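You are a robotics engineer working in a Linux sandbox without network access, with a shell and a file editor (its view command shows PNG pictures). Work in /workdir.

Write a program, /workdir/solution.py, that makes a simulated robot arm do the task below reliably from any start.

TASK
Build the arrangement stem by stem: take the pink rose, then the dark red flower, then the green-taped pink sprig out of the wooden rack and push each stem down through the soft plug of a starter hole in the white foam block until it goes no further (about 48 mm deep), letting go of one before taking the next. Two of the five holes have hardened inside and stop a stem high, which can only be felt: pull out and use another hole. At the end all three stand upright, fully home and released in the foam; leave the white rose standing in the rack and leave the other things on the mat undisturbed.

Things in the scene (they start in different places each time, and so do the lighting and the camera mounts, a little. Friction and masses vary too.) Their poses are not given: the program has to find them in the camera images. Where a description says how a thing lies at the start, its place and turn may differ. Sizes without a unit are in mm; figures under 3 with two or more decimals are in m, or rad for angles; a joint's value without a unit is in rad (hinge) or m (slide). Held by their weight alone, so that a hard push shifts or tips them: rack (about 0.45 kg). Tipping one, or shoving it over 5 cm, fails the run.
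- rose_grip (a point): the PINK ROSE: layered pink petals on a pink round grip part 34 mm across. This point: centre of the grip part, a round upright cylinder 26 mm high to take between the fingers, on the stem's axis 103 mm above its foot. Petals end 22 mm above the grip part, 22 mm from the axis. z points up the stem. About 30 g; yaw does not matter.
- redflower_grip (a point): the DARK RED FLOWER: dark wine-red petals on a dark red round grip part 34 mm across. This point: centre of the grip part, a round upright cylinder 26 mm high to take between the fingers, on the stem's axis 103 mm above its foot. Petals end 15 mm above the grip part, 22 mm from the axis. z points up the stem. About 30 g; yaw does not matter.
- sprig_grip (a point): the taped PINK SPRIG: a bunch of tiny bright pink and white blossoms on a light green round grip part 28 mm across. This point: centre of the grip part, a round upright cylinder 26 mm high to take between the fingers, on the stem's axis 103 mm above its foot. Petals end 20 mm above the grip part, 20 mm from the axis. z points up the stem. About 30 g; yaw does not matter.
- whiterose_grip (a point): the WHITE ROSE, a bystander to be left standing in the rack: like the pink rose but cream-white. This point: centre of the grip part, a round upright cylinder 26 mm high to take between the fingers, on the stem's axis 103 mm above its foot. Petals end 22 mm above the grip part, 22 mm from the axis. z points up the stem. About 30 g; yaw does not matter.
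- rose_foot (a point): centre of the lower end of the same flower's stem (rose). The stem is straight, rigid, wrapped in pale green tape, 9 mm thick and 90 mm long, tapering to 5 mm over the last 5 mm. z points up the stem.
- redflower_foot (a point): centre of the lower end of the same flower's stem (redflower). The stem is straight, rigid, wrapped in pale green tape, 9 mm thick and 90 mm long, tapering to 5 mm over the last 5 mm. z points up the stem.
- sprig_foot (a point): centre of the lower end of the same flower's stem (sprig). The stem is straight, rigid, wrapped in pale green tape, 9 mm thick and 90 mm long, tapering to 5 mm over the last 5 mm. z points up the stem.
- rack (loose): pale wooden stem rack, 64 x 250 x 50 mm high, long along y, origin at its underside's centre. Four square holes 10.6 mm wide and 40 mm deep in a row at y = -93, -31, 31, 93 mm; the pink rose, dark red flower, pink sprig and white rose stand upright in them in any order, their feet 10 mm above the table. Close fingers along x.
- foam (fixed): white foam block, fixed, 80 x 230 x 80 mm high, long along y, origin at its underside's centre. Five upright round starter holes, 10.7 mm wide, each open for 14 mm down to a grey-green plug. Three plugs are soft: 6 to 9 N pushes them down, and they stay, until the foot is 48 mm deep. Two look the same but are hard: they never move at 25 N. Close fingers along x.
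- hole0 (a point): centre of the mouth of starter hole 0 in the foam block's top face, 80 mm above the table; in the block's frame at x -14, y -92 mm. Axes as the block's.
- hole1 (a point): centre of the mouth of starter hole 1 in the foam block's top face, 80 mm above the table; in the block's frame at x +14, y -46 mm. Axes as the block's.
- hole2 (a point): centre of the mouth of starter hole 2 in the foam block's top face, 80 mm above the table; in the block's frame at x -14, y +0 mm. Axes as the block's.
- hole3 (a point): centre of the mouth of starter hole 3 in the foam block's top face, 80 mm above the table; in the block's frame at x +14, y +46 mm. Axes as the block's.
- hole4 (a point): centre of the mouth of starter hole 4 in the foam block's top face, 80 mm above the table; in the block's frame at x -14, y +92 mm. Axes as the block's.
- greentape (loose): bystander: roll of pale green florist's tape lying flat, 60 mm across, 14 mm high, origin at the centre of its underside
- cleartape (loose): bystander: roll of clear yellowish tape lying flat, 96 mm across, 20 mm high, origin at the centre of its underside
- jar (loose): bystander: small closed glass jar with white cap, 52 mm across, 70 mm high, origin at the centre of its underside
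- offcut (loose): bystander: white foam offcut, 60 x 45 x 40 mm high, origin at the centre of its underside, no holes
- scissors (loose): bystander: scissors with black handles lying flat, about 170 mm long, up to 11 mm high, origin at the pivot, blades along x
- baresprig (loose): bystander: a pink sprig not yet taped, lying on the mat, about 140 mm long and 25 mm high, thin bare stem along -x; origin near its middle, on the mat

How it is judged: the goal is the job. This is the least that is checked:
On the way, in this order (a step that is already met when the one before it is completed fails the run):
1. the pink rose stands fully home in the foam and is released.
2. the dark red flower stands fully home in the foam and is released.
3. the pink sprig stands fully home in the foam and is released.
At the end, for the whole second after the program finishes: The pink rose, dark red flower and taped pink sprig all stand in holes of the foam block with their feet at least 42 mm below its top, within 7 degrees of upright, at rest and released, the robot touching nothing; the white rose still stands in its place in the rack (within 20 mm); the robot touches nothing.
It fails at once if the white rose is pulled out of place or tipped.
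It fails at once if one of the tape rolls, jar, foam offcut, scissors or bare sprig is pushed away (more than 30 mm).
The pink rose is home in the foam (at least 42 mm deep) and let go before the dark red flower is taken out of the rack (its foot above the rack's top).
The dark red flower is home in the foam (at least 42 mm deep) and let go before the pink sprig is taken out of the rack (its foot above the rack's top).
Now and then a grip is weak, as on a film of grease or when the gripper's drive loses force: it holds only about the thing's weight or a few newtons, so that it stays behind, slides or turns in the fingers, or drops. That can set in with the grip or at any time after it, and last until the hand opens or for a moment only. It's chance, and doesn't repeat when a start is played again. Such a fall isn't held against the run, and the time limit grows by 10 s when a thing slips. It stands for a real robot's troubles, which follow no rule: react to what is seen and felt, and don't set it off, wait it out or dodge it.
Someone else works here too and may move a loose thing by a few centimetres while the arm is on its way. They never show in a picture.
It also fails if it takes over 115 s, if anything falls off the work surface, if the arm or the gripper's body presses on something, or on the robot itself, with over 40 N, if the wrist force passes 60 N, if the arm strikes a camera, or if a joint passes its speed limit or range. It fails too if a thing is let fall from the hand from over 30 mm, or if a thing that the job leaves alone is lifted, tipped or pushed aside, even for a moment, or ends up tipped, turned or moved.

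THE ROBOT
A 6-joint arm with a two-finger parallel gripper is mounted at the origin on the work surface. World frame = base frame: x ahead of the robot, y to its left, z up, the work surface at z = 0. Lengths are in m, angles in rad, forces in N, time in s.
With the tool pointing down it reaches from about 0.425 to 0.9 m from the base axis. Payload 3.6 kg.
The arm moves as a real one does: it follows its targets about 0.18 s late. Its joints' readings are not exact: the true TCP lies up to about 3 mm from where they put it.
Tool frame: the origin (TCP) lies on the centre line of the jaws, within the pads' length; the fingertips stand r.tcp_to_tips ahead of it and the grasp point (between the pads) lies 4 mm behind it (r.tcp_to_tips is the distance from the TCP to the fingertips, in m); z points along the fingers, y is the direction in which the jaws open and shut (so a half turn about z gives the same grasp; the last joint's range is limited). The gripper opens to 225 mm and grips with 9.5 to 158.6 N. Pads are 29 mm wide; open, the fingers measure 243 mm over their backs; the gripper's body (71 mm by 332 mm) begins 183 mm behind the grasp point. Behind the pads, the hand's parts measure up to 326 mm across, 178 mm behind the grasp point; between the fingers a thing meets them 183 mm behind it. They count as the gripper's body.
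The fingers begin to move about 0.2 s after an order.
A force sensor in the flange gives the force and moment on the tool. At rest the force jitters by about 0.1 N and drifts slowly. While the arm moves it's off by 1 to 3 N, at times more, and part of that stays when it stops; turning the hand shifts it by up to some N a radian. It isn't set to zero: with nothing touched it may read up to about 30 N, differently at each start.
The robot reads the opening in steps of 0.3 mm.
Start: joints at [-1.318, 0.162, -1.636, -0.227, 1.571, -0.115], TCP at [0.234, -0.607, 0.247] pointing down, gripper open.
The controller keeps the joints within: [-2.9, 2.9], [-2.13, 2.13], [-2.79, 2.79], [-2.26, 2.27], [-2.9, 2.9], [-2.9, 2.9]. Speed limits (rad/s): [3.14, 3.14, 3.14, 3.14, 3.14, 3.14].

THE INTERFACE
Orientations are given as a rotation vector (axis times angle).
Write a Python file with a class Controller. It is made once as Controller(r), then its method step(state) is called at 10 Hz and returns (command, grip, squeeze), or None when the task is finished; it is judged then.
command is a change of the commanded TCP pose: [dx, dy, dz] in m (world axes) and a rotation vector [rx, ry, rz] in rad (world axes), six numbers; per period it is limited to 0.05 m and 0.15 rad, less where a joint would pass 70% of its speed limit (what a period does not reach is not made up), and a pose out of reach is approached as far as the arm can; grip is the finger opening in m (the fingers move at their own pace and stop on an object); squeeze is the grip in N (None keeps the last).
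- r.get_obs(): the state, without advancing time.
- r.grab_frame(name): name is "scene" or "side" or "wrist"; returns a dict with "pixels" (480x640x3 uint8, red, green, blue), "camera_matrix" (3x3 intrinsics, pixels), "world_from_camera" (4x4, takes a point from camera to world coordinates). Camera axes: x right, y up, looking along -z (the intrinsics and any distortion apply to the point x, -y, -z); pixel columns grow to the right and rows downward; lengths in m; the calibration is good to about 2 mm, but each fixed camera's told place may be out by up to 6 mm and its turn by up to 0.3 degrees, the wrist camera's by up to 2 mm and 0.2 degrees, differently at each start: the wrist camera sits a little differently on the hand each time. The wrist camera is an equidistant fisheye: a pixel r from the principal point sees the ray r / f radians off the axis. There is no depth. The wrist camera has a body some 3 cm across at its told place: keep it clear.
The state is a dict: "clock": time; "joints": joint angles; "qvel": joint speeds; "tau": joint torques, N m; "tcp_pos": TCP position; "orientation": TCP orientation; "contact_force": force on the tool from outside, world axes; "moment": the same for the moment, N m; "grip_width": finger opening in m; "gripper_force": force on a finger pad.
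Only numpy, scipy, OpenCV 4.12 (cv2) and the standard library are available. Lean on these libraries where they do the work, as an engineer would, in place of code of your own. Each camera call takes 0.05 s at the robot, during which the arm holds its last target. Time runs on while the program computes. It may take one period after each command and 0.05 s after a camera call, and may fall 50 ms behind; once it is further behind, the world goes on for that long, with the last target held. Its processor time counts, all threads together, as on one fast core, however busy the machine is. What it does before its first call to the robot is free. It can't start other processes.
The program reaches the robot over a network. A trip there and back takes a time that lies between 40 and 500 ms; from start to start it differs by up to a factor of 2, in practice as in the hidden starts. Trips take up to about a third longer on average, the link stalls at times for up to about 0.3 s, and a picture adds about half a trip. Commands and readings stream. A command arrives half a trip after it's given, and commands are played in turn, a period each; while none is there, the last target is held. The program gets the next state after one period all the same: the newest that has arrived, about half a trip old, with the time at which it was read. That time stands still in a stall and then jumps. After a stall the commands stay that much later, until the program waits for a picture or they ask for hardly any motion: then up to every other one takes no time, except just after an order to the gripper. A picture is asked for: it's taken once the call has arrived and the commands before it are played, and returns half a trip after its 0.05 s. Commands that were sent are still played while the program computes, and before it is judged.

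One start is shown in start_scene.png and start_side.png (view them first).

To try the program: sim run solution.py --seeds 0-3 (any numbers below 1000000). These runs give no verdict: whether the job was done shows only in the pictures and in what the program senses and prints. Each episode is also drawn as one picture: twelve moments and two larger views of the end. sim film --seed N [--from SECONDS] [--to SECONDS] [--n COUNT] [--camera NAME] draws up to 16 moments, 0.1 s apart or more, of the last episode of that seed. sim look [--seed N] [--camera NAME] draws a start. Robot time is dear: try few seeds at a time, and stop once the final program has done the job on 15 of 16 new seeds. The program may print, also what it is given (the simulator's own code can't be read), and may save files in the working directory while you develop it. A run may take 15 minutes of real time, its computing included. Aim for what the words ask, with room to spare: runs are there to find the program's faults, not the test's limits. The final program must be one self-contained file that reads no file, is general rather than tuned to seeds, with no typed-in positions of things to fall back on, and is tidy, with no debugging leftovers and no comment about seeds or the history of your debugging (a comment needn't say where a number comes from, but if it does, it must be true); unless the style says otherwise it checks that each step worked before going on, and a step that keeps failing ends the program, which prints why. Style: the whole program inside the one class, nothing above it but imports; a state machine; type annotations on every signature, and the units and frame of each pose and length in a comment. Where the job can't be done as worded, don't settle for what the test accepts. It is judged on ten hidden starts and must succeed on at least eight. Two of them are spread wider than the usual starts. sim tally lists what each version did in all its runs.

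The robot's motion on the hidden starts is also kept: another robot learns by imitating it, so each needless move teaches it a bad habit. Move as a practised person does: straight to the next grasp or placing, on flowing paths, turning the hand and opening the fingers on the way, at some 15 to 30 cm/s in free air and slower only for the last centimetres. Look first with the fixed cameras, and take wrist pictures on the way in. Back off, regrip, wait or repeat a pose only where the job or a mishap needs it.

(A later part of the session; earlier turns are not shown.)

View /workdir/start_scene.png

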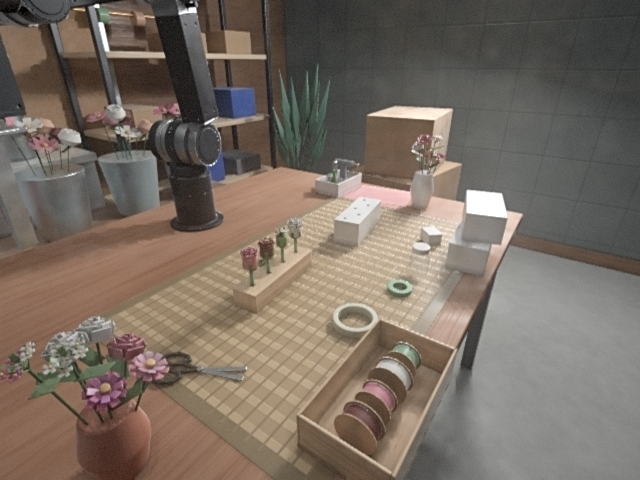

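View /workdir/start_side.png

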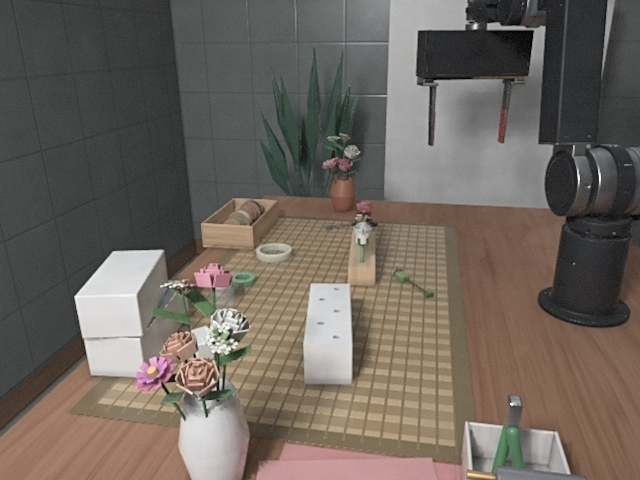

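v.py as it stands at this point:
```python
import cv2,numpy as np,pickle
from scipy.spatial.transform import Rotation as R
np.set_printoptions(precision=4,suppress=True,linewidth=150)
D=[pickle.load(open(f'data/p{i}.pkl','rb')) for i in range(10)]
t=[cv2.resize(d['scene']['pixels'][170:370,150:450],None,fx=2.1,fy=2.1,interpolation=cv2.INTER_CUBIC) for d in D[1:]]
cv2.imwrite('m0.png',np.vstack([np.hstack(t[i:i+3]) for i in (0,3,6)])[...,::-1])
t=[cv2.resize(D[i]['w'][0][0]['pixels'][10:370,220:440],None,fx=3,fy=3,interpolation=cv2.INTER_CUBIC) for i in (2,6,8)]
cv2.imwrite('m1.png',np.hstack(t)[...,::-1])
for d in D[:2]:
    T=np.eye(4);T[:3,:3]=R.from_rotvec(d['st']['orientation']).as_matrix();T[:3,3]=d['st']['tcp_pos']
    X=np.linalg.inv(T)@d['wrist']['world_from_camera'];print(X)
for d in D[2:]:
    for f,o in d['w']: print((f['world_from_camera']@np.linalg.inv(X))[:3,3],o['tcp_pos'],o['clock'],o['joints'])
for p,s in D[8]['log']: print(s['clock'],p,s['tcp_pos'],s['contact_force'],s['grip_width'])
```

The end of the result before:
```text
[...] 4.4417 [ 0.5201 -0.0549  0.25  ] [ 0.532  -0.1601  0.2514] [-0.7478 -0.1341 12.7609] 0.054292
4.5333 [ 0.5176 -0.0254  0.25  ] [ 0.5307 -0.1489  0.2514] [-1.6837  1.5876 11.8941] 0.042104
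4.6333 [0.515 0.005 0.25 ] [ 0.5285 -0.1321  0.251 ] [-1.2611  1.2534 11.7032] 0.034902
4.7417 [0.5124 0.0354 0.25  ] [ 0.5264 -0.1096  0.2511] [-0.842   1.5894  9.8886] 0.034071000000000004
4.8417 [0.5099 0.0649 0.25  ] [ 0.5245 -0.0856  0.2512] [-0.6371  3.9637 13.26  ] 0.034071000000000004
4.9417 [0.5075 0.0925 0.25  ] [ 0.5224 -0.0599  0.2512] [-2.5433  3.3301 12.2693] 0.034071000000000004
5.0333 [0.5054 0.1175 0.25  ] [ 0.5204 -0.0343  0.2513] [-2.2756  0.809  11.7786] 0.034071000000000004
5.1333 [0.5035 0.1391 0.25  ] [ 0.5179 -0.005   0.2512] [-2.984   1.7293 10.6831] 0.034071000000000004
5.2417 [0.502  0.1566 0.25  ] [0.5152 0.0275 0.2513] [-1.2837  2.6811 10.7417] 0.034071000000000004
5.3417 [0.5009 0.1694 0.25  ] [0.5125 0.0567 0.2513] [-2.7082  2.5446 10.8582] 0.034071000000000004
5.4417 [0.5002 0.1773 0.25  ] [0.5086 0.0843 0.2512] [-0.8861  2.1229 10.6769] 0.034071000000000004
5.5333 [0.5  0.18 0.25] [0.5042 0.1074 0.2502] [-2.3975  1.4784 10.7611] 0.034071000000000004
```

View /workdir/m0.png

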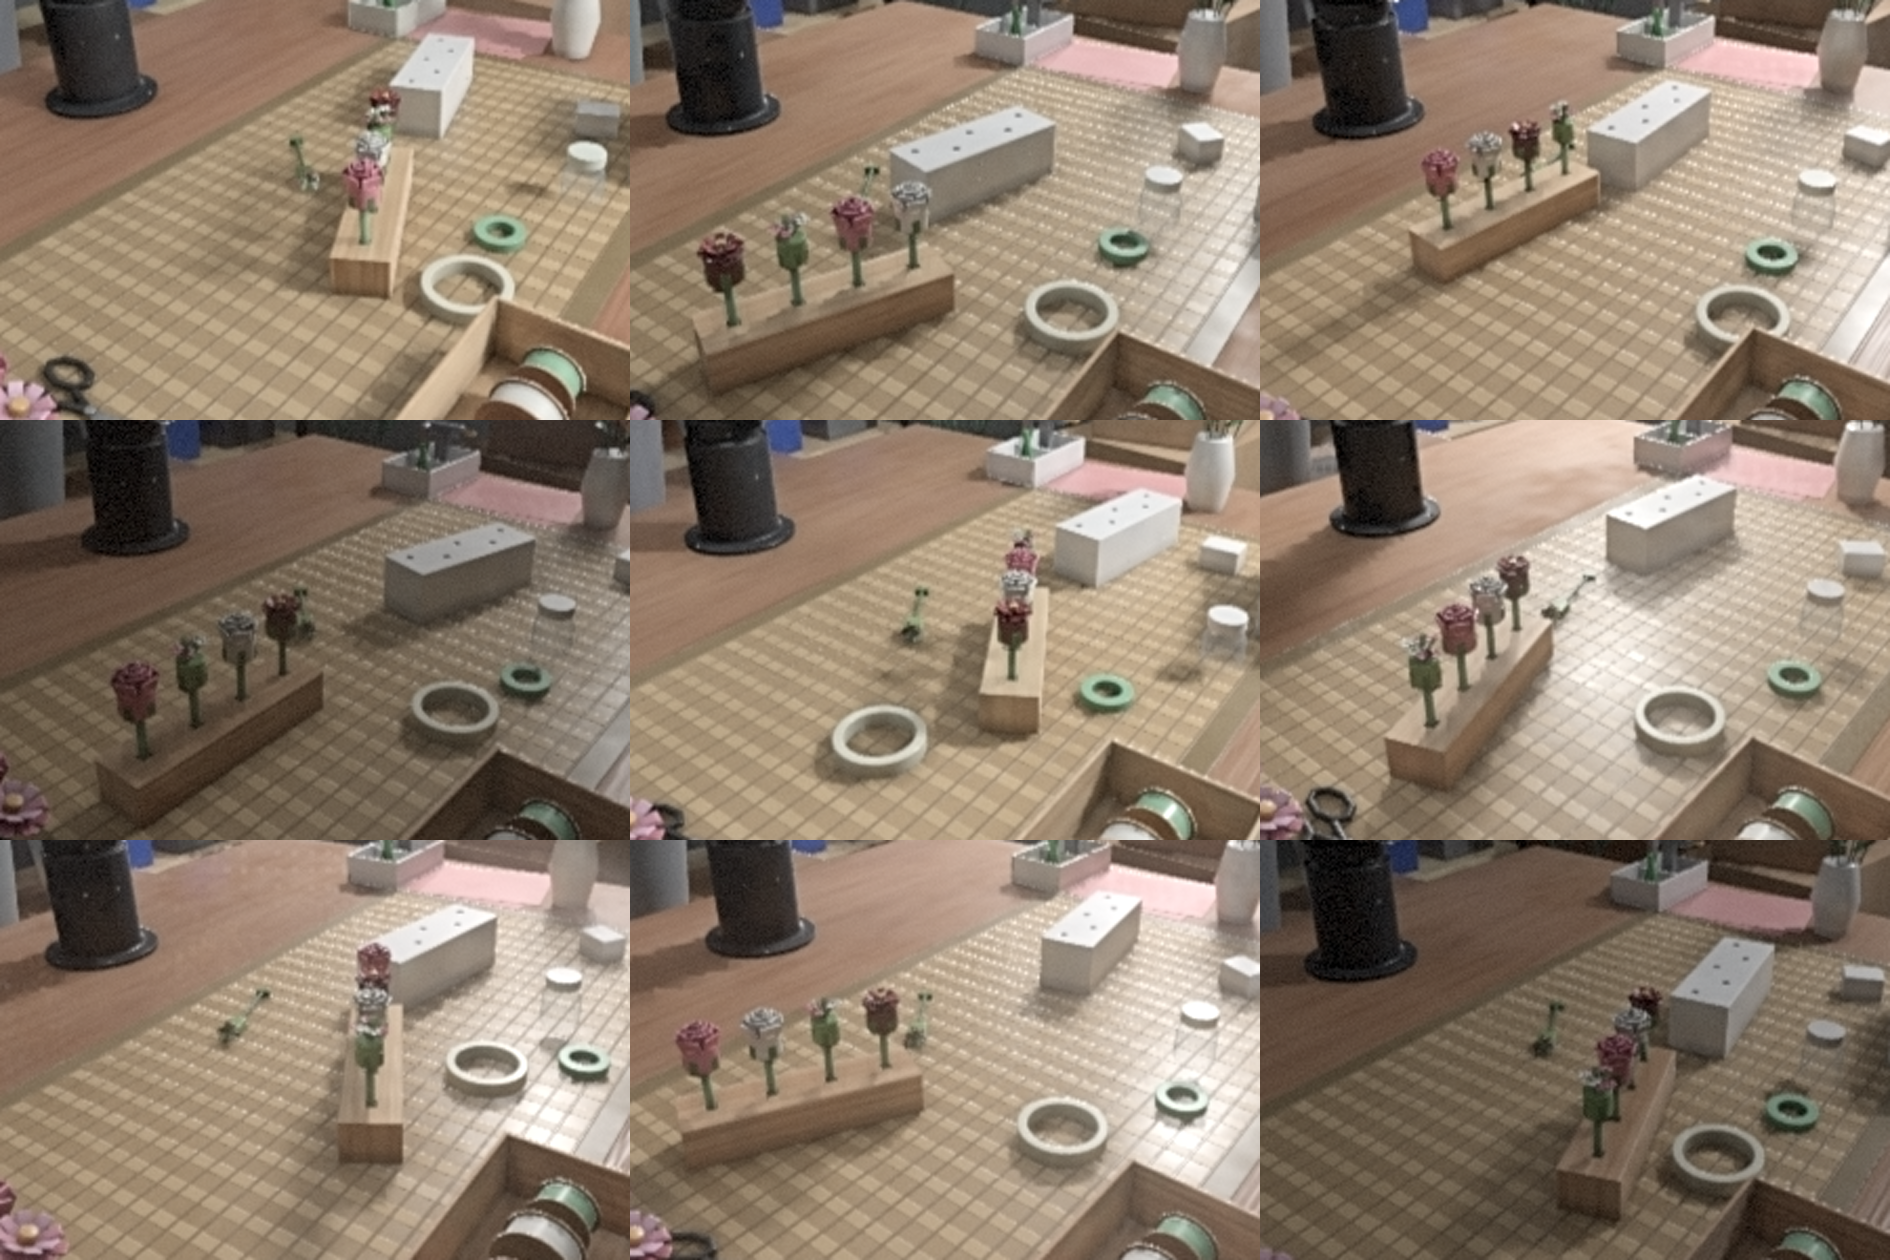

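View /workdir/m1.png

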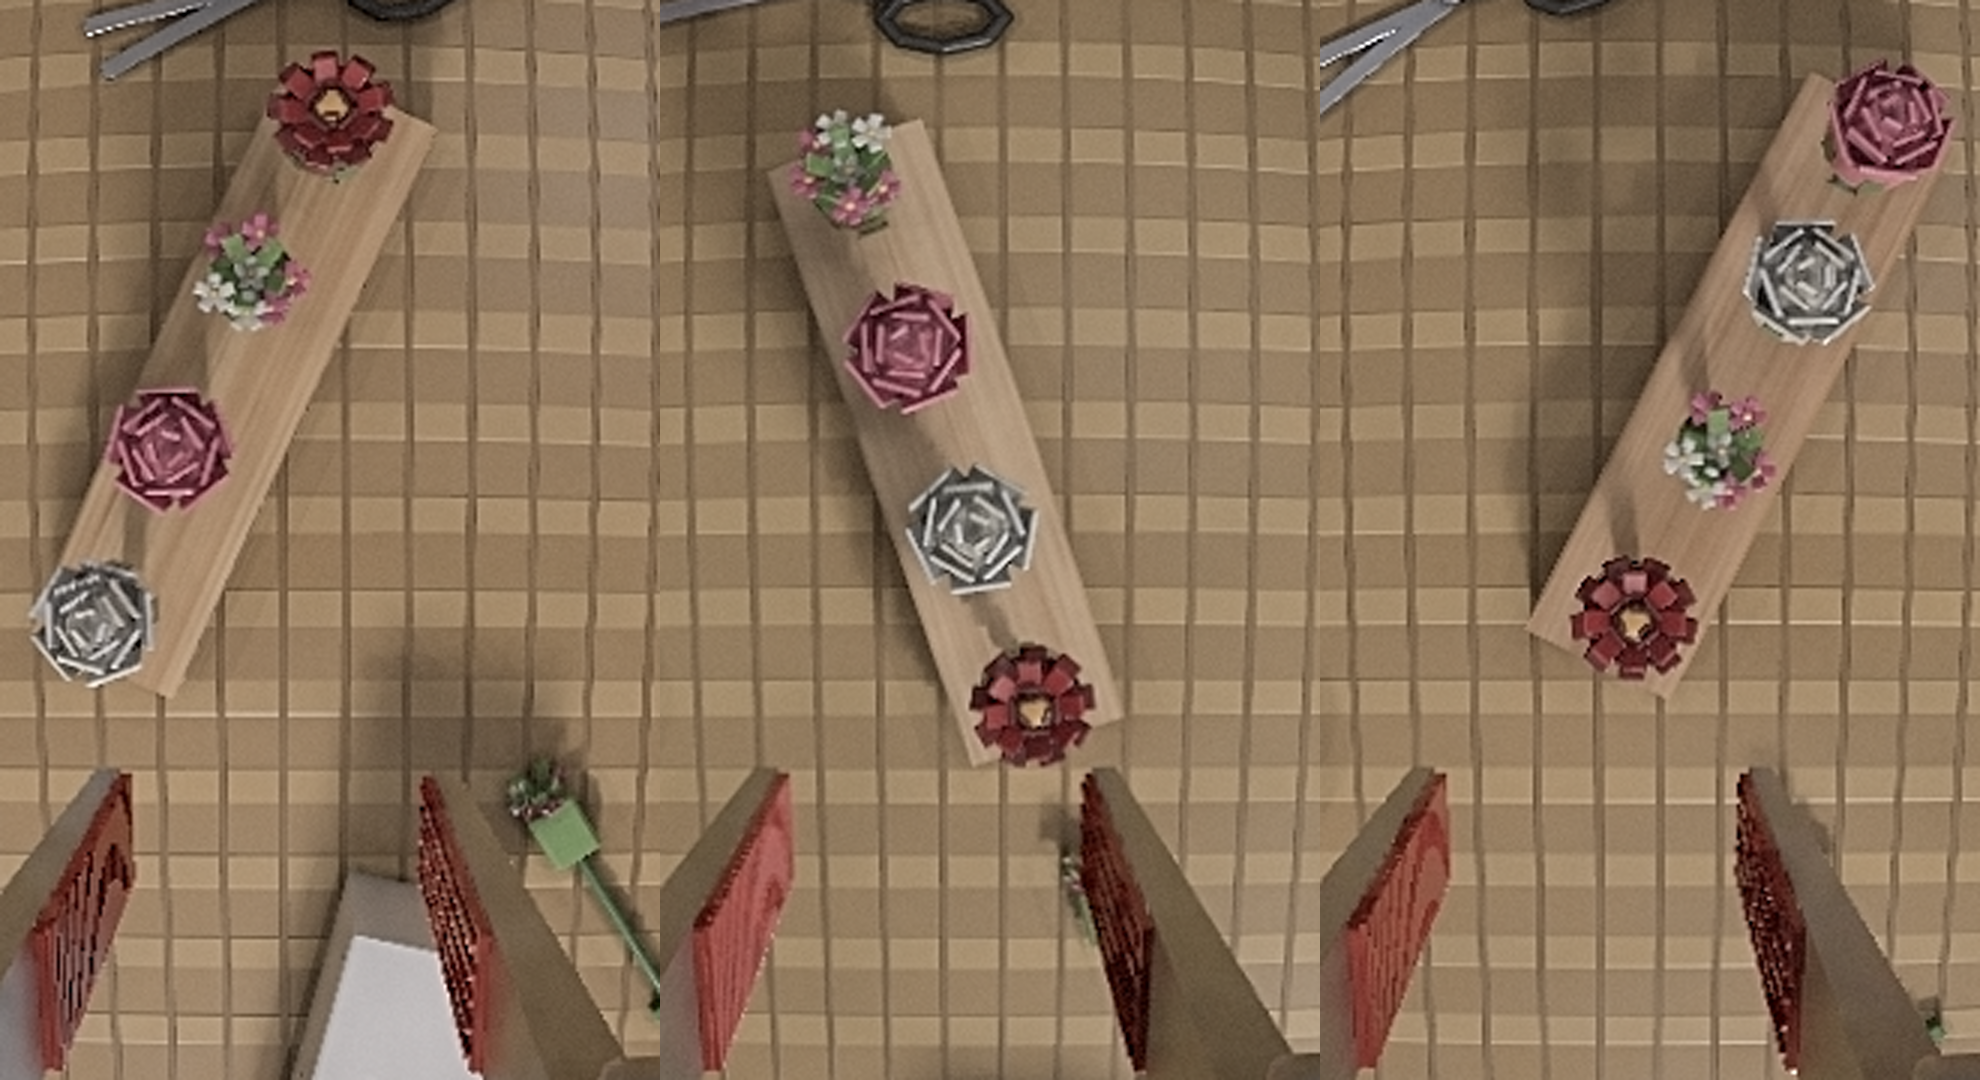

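```bash
cd /workdir; cat > v.py <<'E'
import cv2,numpy as np,pickle
D=[pickle.load(open(f'data/p{i}.pkl','rb')) for i in range(10)]
def cls(im):
    L=np.log(cv2.GaussianBlur(im.astype(np.float32),(0,0),.7)+6)
    a=L[...,0]-L[...,1]; b=L[...,1]-L[...,2]
    ramp=lambda v,lo,hi:np.clip((v-lo)/(hi-lo),0,1)
    rosy=ramp(a-b,.17,.3)
    pk=ramp(-b/np.maximum(a,.1),.04,.16)
    green=ramp(.4*b-a,.04,.14)
    white=ramp(np.hypot(a,b),.2,.1)
    o=np.zeros(im.shape)
    o+=(rosy*pk)[...,None]*[255,0,255]+(rosy*(1-pk))[...,None]*[255,0,0]+green[...,None]*[0,255,0]+white[...,None]*[0,90,160]
    return np.clip(o,0,255).astype(np.uint8)
t=[cv2.resize(cls(d['scene']['pixels'])[170:370,150:450],None,fx=1.5,fy=1.5) for d in D[1:]]
t+=[cv2.resize(cls(d['side']['pixels'])[170:370,180:480],None,fx=1.5,fy=1.5) for d in D[4:]]
t+=[cls(D[i]['w'][0][0]['pixels'])[0:300,100:550] for i in (2,4,6,8,9)]
cv2.imwrite('m0.png',np.vstack([np.hstack(t[i:i+4]) for i in range(0,20,4)])[...,::-1])
E
python3 v.py
```

View /workdir/m0.png

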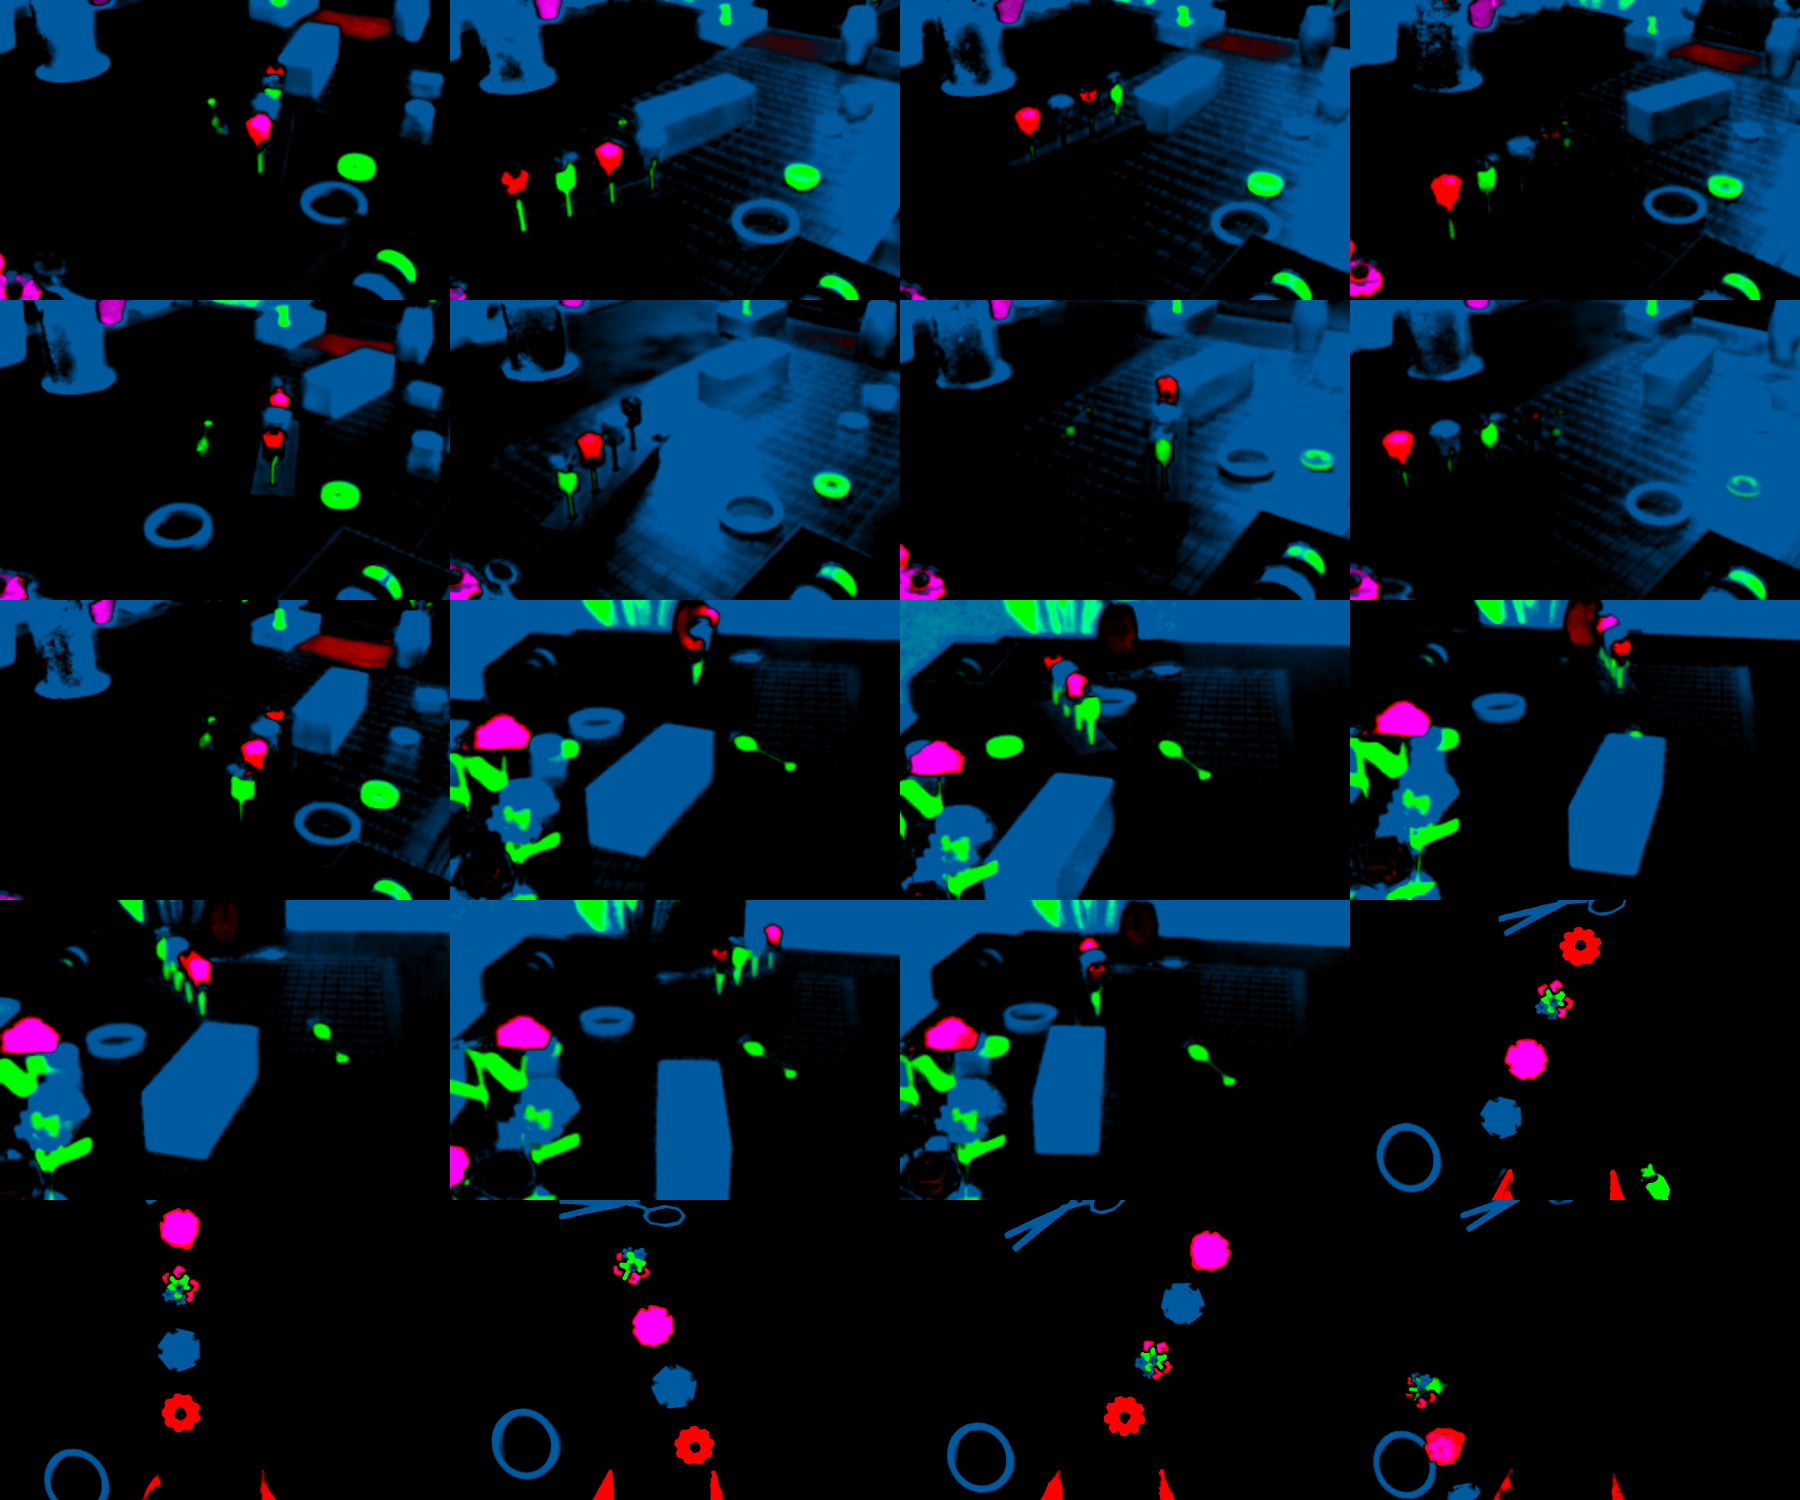

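```bash
cd /workdir; cat > solution.py <<'E'
from itertools import permutations
from typing import Callable, Generator, Optional, Sequence

import cv2
import numpy as np
from scipy.spatial.transform import Rotation


class Controller:
    ORDER = ("rose", "red", "sprig")
    FLOWERS = ORDER + ("white",)
    GRIP_WIDTH = {"rose": 0.034, "red": 0.034, "sprig": 0.028}
    HEAD_HEIGHT = {"rose": 0.132, "red": 0.127, "sprig": 0.128, "white": 0.132}
    GRIP_HEIGHT = 0.103
    RACK_FLOOR = 0.010
    RACK_TOP = 0.050
    RACK_PITCH = 0.062
    FOAM_TOP = 0.080
    HOLES = np.array([[-0.014, -0.092], [0.014, -0.046], [-0.014, 0.0], [0.014, 0.046], [-0.014, 0.092]])
    REACH = (0.425, 0.9)

    def __init__(self, r: object) -> None:
        cv2.setNumThreads(1)
        self.r = r

    # ------------------------------------------------------------------ camera geometry

    def _grab(self, name: str) -> dict:
        """A picture, with its calibration and lens model."""
        return dict(self.r.grab_frame(name), fisheye=name == "wrist")

    @staticmethod
    def _project(frame: dict, points: np.ndarray) -> np.ndarray:
        """Pixels (..., 2) of points (..., 3; m, world)."""
        pose, k = frame["world_from_camera"], frame["camera_matrix"]
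        p = (points - pose[:3, 3]) @ (pose[:3, :3] * [1, -1, -1])
        if frame["fisheye"]:
            off_axis = np.hypot(p[..., 0], p[..., 1]) + 1e-9
            scale = np.arctan2(off_axis, p[..., 2]) / off_axis
        else:
            scale = 1 / np.maximum(p[..., 2], 1e-3)
        return (p[..., :2] * scale[..., None] * np.diag(k)[:2] + k[:2, 2]).astype(np.float32)

    @staticmethod
    def _grid(centre: Sequence[float], half: Sequence[float], cell: float, z: float) -> np.ndarray:
        """A level grid of points (rows along x, columns along y); all arguments in m."""
        axes = [c + np.arange(-h, h + cell / 2, cell) for c, h in zip(centre, half)]
        return np.stack(np.meshgrid(*axes, z, indexing="ij"), -1)[:, :, 0]

    def _sample(self, frame: dict, image: np.ndarray, grid: np.ndarray) -> np.ndarray:
        """What an image of this frame shows at each point of a grid (m, world)."""
        return cv2.remap(image, self._project(frame, grid), None, cv2.INTER_LINEAR)

    @staticmethod
    def _ramp(value: np.ndarray, zero: float, one: float) -> np.ndarray:
        """A soft threshold."""
        return np.clip((value - zero) / (one - zero), 0, 1)

    @staticmethod
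    def _disc(radius: int) -> np.ndarray:
        """A round kernel; radius in cells."""
        return cv2.getStructuringElement(cv2.MORPH_ELLIPSE, (2 * radius + 1, 2 * radius + 1))

    @staticmethod
    def _chroma(pixels: np.ndarray) -> tuple[np.ndarray, np.ndarray, np.ndarray]:
        """log(red / green) and log(green / blue), which shade leaves alone, and log(green)."""
        red, green, blue = cv2.split(cv2.log(cv2.GaussianBlur(np.float32(pixels), (0, 0), 0.7) + 6))
        return red - green, green - blue, green

    @staticmethod
    def _rigid_fit(model: np.ndarray, seen: np.ndarray) -> tuple[np.ndarray, np.ndarray]:
        """Turn (2x2) and shift (m) in the plane that best take the model points to the seen ones."""
        a, b = (model - model.mean(0)) @ [1, 1j], (seen - seen.mean(0)) @ [1, 1j]
        turn = Rotation.from_euler("z", np.angle(np.vdot(a, b))).as_matrix()[:2, :2]
        return turn, seen.mean(0) - turn @ model.mean(0)

    # ------------------------------------------------------------------ finding things

    def _find_rack(self, frames: Sequence[dict]) -> Optional[dict[str, np.ndarray]]:
        """Rough xy (m, world) of each flower: the row of four that best explains the fixed views."""
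        cell, centre, half = 0.005, (0.55, 0.0), (0.3, 0.6)  # m, world: what the arm reaches ahead of it
        heights = {"stem": (0.065, 0.085), "rose": (0.12, 0.135), "red": (0.12, 0.135),
                   "sprig": (0.108, 0.12), "white": (0.135,)}  # m, world z where each colour shows
        grids = {z: self._grid(centre, half, cell, z) for z in set(sum(heights.values(), ()))}
        xy = grids[0.12][..., :2]
        votes = {name: np.zeros(xy.shape[:2], np.float32) for name in heights}
        for frame in frames:
            a, b, light = self._chroma(frame["pixels"])
            dark = self._ramp(cv2.blur(light, (41, 41)) - light, 0.15, 0.5)
            ruffled = self._ramp(cv2.blur(np.abs(light - cv2.blur(light, (5, 5))), (7, 7)), 0.03, 0.07)
            green = self._ramp(0.4 * b - a, -0.01, 0.12)
            looks = {"stem": 0.5 * cv2.dilate(green, self._disc(2)), "sprig": green,
                     "rose": self._ramp(a - b, 0.18, 0.36) * self._ramp(b, 0.16, 0.0),
                     "red": self._ramp(a - b, 0.06, 0.2) * dark * self._ramp(b, -0.02, 0.08),
                     "white": self._ramp(np.hypot(a, b), 0.2, 0.1) * ruffled}
            pixels = {z: self._project(frame, grid) for z, grid in grids.items()}
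            for name, look in looks.items():
                look = cv2.GaussianBlur(look, (0, 0), 2.0)
                votes[name] += np.mean([cv2.remap(look, pixels[z], None, cv2.INTER_LINEAR) for z in heights[name]], 0)
        maps = np.dstack([votes[name] + votes["stem"] for name in self.FLOWERS])
        # Try rows in every direction through the cells that look most like the pink rose.
        anchors = xy.reshape(-1, 2)[np.argsort(-(maps[..., 0] * np.sqrt(votes["rose"])), None)[:300]]
        angles = np.radians(np.arange(0, 180, 2))
        steps = self.RACK_PITCH * np.arange(-3, 4)[:, None, None] * np.c_[np.cos(angles), np.sin(angles)]
        slots = (anchors[None, :, None] + steps[:, None]).reshape(7, -1, 2)
        values = cv2.remap(maps, np.float32((slots - xy[0, 0]) / cell)[..., ::-1], None, cv2.INTER_LINEAR)
        best, found = 1.5, None
        for order in permutations(range(4)):
            places = 3 + np.array(order) - order[0]
            score = values[places, :, range(4)].sum(0)
            if score.max() > best:
                best, found = score.max(), dict(zip(self.FLOWERS, slots[places, score.argmax()]))
        self.dbg = best
        return found

    def _dark_spots(self, frame: dict, centre: Sequence[float], half: Sequence[float], cell: float) -> np.ndarray:
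        """xy (m, world) of the hole-sized dark spots on plain white at the height of the foam's top."""
        grid = self._grid(centre, half, cell, self.FOAM_TOP)
        top = self._sample(frame, frame["pixels"], grid)
        a, b, light = self._chroma(top)
        size = 2 * round(0.009 / cell) + 1
        dip = cv2.morphologyEx(light, cv2.MORPH_BLACKHAT, np.ones((size, size), np.uint8))
        count, labels, stats, centres = cv2.connectedComponentsWithStats(np.uint8(dip > 0.13))
        angles = np.linspace(0, 2 * np.pi, 16, endpoint=False)
        ring = (0.010 if frame["fisheye"] else 0.015) / cell * np.c_[np.cos(angles), np.sin(angles)]
        surface = np.dstack([np.hypot(a, b), light])
        spots = []
        for i in range(1, count):
            sides, area = stats[i, 2:4] * cell, stats[i, 4] * cell ** 2  # m, m^2
            least, most = (0.009, 0.015) if frame["fisheye"] else (0.005, 0.026)  # m across
            if sides.min() < least or sides.max() > most or area < 0.7 * least ** 2:
                continue
            colour, shade = cv2.remap(surface, np.float32(centres[i] + ring)[None], None, cv2.INTER_LINEAR)[0].T
            if np.percentile(colour, 75) < 0.12 and np.median(np.abs(shade - np.roll(shade, 1))) < 0.03:
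                spots.append(grid[0, 0, :2] + centres[i, ::-1] * cell)
        return np.reshape(spots, (-1, 2))

    def _find_foam(self, frames: Sequence[dict]) -> Optional[np.ndarray]:
        """Rough xy (m, world) of the five holes, from their zigzag in the fixed views."""
        return [self._dark_spots(f, (0.55, 0.0), (0.3, 0.6), 0.002) for f in frames]
E
cat > t1.py <<'E'
import cv2,numpy as np,pickle,time,sys
from solution import Controller
np.set_printoptions(precision=4,suppress=True,linewidth=170)
c=Controller.__new__(Controller); cv2.setNumThreads(1)
T=[]
for i in range(10):
    d=pickle.load(open(f'data/p{i}.pkl','rb'))
    fr=[dict(d[n],fisheye=False) for n in ('scene','side')]
    t=time.time();h=c._find_rack(fr);t1=time.time();s=c._find_foam(fr);t2=time.time()
    print(i,c.dbg,round(t1-t,2),round(t2-t1,2))
    for x in s: print('  ',len(x),x[np.argsort(x[:,1])].ravel())
    if 'w' in d:
        x=c._dark_spots(dict(d['w'][1][0],fisheye=True),(.5,.18),(.15,.2),.0005);print(' w',len(x),x[np.argsort(x[:,1])].ravel())
    for f in fr:
        im=cv2.resize(f['pixels'],None,fx=2,fy=2)
        for n,p in h.items():
            u=c._project(f,np.r_[p,.125])*2
            cv2.circle(im,tuple(map(int,u)),4,dict(rose=(255,0,255),red=(255,0,0),sprig=(0,255,0),white=(0,255,255))[n],-1)
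        u=(c._project(f,np.r_[np.mean(list(h.values()),0),.1])*2).astype(int)
        T.append(im[u[1]-110:u[1]+110,u[0]-150:u[0]+150])
cv2.imwrite('m0.png',np.vstack([np.hstack(T[i:i+4]) for i in range(0,20,4)])[...,::-1])
E
python3 t1.py
```

View /workdir/m0.png

```text
0 7.6513925 0.09 0.04
   5 [0.5081 0.1475 0.5478 0.1838 0.5341 0.2374 0.5746 0.2737 0.2514 0.5983]
   8 [ 0.4942 -0.5622  0.5149  0.1503  0.553   0.185   0.5387  0.236   0.5781  0.2714  0.565   0.3225  0.8458  0.4256  0.8476  0.4979]
1 7.453786 0.06 0.04
   5 [0.564  0.1514 0.5124 0.1638 0.5268 0.2141 0.5038 0.3027 0.3388 0.5983]
   7 [ 0.5467 -0.5778  0.5061  0.1728  0.5207  0.2241  0.4814  0.2606  0.4963  0.3125  0.8481  0.3383  0.457   0.3486]
2 9.436289 0.06 0.04
   9 [ 0.3817 -0.5981  0.4473 -0.0396  0.4858 -0.0019  0.7854  0.0081  0.4696  0.05    0.5078  0.0879  0.4917  0.1401  0.2512  0.5919  0.3343  0.5981]
   4 [0.4787 0.0509 0.5178 0.0887 0.501  0.14   0.8476 0.5062]
 w 4 [ 0.4925 -0.0067  0.4763  0.0443  0.514   0.0822  0.4977  0.1332]
3 7.4794283 0.05 0.03
   6 [0.4708 0.054  0.4966 0.1008 0.4662 0.1445 0.4922 0.1917 0.4618 0.236  0.2516 0.59  ]
   6 [0.471  0.0566 0.4972 0.1042 0.4671 0.1493 0.4922 0.1981 0.4616 0.243  0.8476 0.5073]
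 w 4 [0.4692 0.0588 0.4945 0.1062 0.4638 0.1506 0.4891 0.1981]
4 6.427623 0.05 0.03
   7 [0.5111 0.0939 0.5492 0.1304 0.5346 0.1829 0.573  0.2205 0.558  0.272  0.2518 0.5918 0.3372 0.5978]
   10 [0.5188 0.0968 0.5547 0.1335 0.54   0.1847 0.5782 0.2218 0.8487 0.2278 0.5624 0.2727 0.8255 0.3635 0.8472 0.4208 0.8475 0.4977 0.2515 0.5937]
 w 4 [0.5192 0.084  0.557  0.1217 0.541  0.1725 0.5788 0.2101]
5 7.498003 0.06 0.03
   5 [0.5459 0.2065 0.5792 0.2487 0.5575 0.2984 0.5916 0.3379 0.3354 0.5979]
   10 [ 0.682  -0.5107  0.5486  0.2103  0.582   0.2516  0.56    0.301   0.5933  0.3429  0.5714  0.3917  0.5403  0.4017  0.546   0.4169  0.8478  0.5017  0.6482  0.5983]
 w 0 []
6 6.3304596 0.05 0.03
   5 [0.4242 0.1268 0.4547 0.1717 0.43   0.219  0.4608 0.2623 0.4367 0.3111]
   6 [ 0.7106 -0.4934  0.428   0.123   0.4598  0.1664  0.4354  0.215   0.4665  0.2592  0.4421  0.3084]
 w 3 [0.4308 0.1223 0.4616 0.1664 0.4367 0.214 ]
7 7.7192316 0.05 0.03
   8 [0.7663 0.0188 0.7903 0.0725 0.5387 0.1312 0.5191 0.1807 0.5548 0.2213 0.5342 0.271  0.7835 0.2758 0.2518 0.5973]
   6 [0.5072 0.0855 0.5428 0.1266 0.523  0.177  0.5582 0.2178 0.5378 0.2682 0.8476 0.5019]
 w 4 [0.5061 0.0836 0.5407 0.1246 0.5202 0.1744 0.5559 0.2149]
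8 7.056528 0.05 0.03
   6 [ 0.7763 -0.023   0.512   0.1603  0.5312  0.2096  0.4962  0.2486  0.5156  0.2982  0.2527  0.4775]
   7 [0.4978 0.1633 0.517  0.214  0.48   0.255  0.5002 0.3052 0.4646 0.3464 0.8476 0.4966 0.6431 0.5989]
 w 4 [0.4985 0.1736 0.5176 0.2236 0.4819 0.2635 0.5012 0.3135]
9 6.0951037 0.05 0.03
   6 [0.59   0.088  0.6091 0.1391 0.5735 0.1796 0.5942 0.2308 0.5587 0.2712 0.2511 0.3696]
   8 [ 0.7086 -0.4759  0.5943  0.1113  0.6133  0.1592  0.579   0.199   0.5986  0.2476  0.5641  0.2868  0.808   0.383   0.8476  0.5073]
 w 4 [0.5955 0.0802 0.6149 0.1301 0.5795 0.1704 0.5988 0.2201]
```

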